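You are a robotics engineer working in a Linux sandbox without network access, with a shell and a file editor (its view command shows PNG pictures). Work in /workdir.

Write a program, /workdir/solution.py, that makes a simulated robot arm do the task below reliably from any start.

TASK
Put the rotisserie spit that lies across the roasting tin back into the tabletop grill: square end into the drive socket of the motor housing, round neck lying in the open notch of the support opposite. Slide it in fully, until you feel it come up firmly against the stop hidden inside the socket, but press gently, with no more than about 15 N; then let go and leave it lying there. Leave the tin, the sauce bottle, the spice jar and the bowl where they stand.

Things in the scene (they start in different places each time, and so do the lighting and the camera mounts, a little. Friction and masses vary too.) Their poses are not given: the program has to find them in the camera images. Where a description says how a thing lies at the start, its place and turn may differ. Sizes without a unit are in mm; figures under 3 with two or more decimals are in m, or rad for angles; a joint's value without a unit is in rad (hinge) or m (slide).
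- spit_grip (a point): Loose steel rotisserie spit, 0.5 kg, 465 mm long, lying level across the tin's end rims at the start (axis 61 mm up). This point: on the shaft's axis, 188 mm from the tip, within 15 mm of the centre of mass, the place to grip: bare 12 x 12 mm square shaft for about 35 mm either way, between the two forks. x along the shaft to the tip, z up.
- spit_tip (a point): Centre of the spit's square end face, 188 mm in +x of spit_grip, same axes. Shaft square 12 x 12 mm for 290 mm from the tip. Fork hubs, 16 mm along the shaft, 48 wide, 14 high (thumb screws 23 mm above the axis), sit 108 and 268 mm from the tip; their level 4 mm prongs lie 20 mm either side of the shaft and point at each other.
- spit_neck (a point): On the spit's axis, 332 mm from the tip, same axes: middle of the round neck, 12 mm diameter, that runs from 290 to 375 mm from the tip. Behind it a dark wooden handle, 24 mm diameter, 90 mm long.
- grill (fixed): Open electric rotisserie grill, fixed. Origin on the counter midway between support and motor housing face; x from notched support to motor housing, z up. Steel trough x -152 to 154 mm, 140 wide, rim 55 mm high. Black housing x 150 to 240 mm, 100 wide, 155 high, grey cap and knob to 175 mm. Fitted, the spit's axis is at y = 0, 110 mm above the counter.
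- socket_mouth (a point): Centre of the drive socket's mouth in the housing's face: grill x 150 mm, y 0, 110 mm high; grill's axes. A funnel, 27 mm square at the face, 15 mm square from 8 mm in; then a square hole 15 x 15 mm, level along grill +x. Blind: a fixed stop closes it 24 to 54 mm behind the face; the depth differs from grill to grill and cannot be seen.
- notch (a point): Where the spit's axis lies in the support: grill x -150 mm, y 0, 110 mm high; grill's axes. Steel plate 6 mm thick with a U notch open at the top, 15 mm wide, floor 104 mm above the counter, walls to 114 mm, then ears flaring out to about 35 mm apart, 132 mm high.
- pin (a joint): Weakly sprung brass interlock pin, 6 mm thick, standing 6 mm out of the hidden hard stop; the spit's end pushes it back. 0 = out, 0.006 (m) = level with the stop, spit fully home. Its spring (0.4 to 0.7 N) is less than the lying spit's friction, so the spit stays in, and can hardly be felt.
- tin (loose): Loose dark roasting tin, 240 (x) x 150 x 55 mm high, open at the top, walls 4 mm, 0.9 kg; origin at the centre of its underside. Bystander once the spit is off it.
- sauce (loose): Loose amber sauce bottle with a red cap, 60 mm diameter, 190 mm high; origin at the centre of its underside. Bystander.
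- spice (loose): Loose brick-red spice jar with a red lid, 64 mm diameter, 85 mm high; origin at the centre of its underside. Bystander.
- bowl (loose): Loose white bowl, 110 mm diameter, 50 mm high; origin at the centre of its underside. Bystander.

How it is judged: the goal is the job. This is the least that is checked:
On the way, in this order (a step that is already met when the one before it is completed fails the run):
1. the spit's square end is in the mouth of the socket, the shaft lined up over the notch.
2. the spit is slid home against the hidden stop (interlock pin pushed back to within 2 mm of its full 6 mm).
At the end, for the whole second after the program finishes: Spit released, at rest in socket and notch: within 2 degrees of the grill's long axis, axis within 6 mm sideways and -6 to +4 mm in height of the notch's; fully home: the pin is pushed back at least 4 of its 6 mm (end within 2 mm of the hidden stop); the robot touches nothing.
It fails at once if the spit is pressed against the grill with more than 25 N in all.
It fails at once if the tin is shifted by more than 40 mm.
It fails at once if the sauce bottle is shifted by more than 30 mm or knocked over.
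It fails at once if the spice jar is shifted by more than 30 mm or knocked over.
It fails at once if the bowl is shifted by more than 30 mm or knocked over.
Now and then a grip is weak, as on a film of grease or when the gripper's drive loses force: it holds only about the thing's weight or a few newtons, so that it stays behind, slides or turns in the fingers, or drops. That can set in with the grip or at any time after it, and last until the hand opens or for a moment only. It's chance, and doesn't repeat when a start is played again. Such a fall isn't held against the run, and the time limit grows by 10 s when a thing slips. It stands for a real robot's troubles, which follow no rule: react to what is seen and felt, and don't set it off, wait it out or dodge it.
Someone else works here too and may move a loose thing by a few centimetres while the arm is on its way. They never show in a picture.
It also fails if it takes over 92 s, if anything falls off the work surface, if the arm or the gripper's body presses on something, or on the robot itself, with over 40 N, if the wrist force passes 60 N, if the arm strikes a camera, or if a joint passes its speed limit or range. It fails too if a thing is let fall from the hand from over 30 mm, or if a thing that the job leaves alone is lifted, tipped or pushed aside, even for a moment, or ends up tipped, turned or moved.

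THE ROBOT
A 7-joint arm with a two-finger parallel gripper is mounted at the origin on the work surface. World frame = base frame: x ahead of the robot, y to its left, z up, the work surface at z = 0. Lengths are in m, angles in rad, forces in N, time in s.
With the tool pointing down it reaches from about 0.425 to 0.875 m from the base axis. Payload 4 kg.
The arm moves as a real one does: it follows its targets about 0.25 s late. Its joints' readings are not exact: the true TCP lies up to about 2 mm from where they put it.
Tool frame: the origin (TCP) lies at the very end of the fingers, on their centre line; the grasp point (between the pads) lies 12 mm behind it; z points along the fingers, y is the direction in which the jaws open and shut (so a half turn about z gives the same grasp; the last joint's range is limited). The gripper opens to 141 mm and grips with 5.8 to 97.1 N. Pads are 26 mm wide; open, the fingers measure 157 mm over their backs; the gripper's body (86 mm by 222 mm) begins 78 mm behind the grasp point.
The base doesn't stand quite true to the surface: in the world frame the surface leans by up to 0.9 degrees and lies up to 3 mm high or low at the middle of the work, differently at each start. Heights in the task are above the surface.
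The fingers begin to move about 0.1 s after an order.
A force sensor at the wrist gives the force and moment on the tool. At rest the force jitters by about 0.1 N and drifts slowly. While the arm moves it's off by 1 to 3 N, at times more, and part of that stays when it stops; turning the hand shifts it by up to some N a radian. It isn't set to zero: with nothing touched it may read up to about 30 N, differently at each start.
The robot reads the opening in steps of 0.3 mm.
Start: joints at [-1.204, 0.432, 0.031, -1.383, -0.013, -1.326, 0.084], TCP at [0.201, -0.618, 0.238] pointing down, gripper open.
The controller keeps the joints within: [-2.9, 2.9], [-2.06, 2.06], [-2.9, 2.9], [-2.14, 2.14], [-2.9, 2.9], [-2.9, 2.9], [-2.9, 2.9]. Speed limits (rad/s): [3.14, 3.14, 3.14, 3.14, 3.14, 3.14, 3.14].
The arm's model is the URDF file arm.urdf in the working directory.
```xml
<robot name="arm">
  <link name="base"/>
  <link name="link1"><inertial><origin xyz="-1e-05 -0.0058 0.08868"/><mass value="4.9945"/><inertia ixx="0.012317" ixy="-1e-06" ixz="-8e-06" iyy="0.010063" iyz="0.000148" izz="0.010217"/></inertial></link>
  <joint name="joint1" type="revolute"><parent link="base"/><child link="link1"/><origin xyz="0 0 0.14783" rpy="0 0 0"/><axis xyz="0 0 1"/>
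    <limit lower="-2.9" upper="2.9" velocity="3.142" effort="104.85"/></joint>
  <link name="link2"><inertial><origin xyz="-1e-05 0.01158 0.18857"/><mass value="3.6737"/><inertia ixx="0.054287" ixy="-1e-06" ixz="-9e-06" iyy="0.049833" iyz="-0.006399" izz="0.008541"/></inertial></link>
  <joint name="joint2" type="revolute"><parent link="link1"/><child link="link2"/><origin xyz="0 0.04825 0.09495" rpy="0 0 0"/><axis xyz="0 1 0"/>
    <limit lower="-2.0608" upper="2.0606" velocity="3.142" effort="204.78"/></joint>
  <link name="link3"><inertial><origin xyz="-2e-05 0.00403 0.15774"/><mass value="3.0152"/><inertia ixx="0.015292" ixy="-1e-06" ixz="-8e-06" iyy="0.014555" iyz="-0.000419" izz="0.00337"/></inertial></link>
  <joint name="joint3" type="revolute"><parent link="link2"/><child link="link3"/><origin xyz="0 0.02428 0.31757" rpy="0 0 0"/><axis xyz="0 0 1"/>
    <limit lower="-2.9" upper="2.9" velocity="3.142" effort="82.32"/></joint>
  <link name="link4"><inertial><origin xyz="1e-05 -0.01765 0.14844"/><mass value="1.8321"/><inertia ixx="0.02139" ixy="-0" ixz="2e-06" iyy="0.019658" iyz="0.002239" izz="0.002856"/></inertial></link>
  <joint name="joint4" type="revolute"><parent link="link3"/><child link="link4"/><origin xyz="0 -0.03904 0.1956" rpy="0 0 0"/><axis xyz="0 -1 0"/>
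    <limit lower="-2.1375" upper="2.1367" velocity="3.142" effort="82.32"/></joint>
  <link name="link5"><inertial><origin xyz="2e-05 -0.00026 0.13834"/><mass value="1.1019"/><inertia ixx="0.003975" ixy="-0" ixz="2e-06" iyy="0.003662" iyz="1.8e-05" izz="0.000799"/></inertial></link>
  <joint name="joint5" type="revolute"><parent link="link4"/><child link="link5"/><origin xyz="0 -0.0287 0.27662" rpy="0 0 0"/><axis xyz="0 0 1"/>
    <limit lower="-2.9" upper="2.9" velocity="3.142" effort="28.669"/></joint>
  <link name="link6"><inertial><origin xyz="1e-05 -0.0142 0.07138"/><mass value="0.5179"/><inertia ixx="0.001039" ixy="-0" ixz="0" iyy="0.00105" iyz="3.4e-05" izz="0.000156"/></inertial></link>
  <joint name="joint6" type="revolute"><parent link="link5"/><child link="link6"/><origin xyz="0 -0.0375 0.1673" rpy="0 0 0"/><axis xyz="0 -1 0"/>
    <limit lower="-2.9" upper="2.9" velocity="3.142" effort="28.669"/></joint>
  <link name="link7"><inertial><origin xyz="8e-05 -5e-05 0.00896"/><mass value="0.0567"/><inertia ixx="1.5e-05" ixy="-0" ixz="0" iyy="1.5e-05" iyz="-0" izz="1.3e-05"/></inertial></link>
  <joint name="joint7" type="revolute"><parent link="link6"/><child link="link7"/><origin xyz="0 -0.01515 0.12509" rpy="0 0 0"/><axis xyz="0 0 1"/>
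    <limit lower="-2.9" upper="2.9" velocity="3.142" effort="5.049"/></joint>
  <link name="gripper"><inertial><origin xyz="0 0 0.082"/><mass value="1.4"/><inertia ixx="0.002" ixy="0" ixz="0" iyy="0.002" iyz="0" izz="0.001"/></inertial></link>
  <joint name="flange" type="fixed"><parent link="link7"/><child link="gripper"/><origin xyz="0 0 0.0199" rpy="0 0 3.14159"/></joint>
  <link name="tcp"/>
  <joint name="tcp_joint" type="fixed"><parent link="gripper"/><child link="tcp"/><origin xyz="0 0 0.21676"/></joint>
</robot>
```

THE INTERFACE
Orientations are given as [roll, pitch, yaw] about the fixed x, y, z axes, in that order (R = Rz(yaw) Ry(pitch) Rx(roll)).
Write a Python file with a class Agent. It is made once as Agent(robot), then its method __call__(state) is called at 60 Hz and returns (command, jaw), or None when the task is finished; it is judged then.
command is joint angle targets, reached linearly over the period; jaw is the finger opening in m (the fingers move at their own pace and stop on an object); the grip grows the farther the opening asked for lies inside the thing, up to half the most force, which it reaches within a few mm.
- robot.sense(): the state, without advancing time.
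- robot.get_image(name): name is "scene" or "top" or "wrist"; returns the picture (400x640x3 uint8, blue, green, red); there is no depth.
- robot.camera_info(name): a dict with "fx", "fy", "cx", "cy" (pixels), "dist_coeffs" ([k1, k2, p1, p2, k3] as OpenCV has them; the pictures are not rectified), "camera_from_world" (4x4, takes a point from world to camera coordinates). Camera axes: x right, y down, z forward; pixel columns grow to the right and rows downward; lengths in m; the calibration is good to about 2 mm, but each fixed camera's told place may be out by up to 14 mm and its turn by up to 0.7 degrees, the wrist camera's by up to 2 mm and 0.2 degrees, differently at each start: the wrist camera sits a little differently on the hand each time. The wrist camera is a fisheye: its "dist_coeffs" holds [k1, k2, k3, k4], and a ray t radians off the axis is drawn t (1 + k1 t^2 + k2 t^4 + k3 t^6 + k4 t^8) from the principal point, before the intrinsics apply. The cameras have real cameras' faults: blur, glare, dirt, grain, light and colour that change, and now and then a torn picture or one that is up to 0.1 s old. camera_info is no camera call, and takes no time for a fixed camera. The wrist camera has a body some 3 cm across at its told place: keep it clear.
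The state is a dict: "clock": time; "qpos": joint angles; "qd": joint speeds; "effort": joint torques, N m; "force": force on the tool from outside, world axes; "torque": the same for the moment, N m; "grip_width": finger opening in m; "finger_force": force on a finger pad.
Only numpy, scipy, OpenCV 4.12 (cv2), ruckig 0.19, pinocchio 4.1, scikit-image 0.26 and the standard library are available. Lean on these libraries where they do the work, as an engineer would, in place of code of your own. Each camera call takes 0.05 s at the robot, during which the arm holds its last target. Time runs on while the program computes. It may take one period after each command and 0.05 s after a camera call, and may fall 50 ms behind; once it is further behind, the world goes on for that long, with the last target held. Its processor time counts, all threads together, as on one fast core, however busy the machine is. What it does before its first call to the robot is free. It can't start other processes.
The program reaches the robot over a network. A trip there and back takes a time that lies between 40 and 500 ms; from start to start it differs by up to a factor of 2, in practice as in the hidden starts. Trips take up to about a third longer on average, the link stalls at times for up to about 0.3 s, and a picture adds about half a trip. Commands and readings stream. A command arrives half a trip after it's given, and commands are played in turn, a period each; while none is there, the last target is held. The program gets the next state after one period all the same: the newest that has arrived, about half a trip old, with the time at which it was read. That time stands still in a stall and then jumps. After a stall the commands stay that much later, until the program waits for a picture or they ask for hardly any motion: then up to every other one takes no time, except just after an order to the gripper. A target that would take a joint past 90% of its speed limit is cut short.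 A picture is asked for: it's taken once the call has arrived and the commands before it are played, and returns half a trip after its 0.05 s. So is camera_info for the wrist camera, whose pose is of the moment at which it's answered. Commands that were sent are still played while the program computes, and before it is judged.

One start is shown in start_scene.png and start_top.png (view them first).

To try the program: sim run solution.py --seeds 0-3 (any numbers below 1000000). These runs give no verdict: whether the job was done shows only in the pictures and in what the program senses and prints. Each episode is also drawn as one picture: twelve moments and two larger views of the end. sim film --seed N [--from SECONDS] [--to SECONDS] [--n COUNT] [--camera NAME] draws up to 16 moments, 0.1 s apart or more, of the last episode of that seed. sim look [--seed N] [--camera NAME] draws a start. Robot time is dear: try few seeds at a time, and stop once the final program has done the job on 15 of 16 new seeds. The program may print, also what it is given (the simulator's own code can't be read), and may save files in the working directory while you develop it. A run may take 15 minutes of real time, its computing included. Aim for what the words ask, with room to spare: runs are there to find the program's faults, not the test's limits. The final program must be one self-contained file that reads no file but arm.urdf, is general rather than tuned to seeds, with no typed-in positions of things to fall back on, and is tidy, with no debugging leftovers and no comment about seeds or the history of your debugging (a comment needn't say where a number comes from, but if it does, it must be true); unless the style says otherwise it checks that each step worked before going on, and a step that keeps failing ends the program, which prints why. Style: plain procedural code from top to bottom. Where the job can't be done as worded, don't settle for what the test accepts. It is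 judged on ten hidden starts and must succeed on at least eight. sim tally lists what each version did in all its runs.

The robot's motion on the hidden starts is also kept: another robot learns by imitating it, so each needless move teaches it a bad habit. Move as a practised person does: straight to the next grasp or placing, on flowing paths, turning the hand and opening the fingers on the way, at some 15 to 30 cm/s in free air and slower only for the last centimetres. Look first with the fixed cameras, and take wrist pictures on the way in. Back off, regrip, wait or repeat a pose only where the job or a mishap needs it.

View /workdir/start_scene.png

View /workdir/start_top.png

```bash
cd /workdir; ls -la; sim --help; sim run --help; sim look --help; sim film --help; nproc; python -V
```

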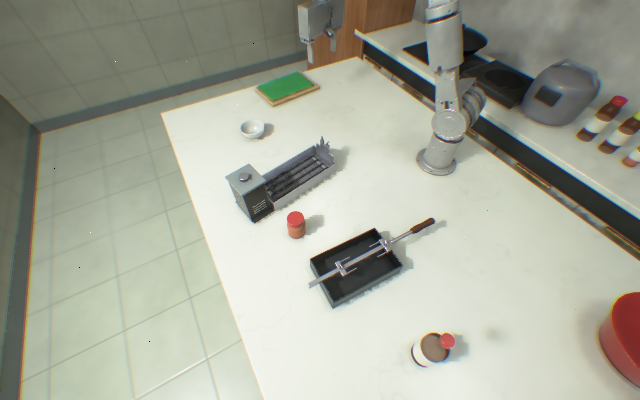

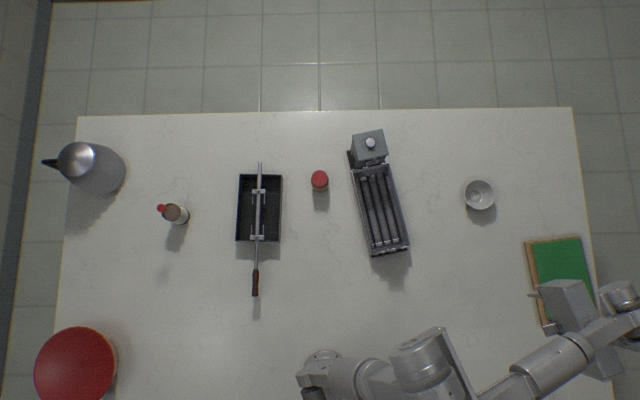

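```text
total 580
drwxr-xr-x  3 agent agent   4096 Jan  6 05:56 .
drwxr-xr-x 23 root  root    4096 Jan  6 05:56 ..
-rw-r--r--  1 agent agent   3473 Jan  1  1970 arm.urdf
drwxr-xr-x  2 agent agent   4096 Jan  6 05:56 pics
-rw-r--r--  1 agent agent 247315 Jan  1  1970 start_scene.png
-rw-r--r--  1 agent agent 323819 Jan  1  1970 start_top.png
usage: sim [-h] {run,look,film,tally} ...

positional arguments:
  {run,look,film,tally}

options:
  -h, --help            show this help message and exit
usage: sim run [-h] [--seeds SEEDS] [--film] program

positional arguments:
  program

options:
  -h, --help     show this help message and exit
  --seeds SEEDS
  --film
usage: sim look [-h] [--seed SEED] [--camera CAMERA]

options:
  -h, --help       show this help message and exit
  --seed SEED
  --camera CAMERA
usage: sim film [-h] [--seed SEED] [--from START] [--to STOP] [--n N]
                [--camera CAMERA]

options:
  -h, --help       show this help message and exit
  --seed SEED
  --from START
  --to STOP
  --n N
  --camera CAMERA
4
Python 3.13.15
```

```bash
cd /workdir; for s in 1 2 3; do sim look --seed $s; done; sim look --seed 1 --camera wrist; ls -la pics; sim tally; python -c "import matplotlib" ; pip list 2>/dev/null
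```

```text
picture: /workdir/pics/look_1.png
picture: /workdir/pics/look_2.png
picture: /workdir/pics/look_3.png
picture: /workdir/pics/look_4.png
total 920
drwxr-xr-x 2 agent agent   4096 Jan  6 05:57 .
drwxr-xr-x 3 agent agent   4096 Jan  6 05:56 ..
-rw-r--r-- 1 agent agent 246961 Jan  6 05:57 look_1.png
-rw-r--r-- 1 agent agent 229400 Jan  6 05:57 look_2.png
-rw-r--r-- 1 agent agent 232673 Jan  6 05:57 look_3.png
-rw-r--r-- 1 agent agent 213054 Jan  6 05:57 look_4.png
no runs yet
Traceback (most recent call last):
  File "<string>", line 1, in <module>
    import matplotlib
ModuleNotFoundError: No module named 'matplotlib'
```

View /workdir/pics/look_1.png

View /workdir/pics/look_2.png

View /workdir/pics/look_4.png

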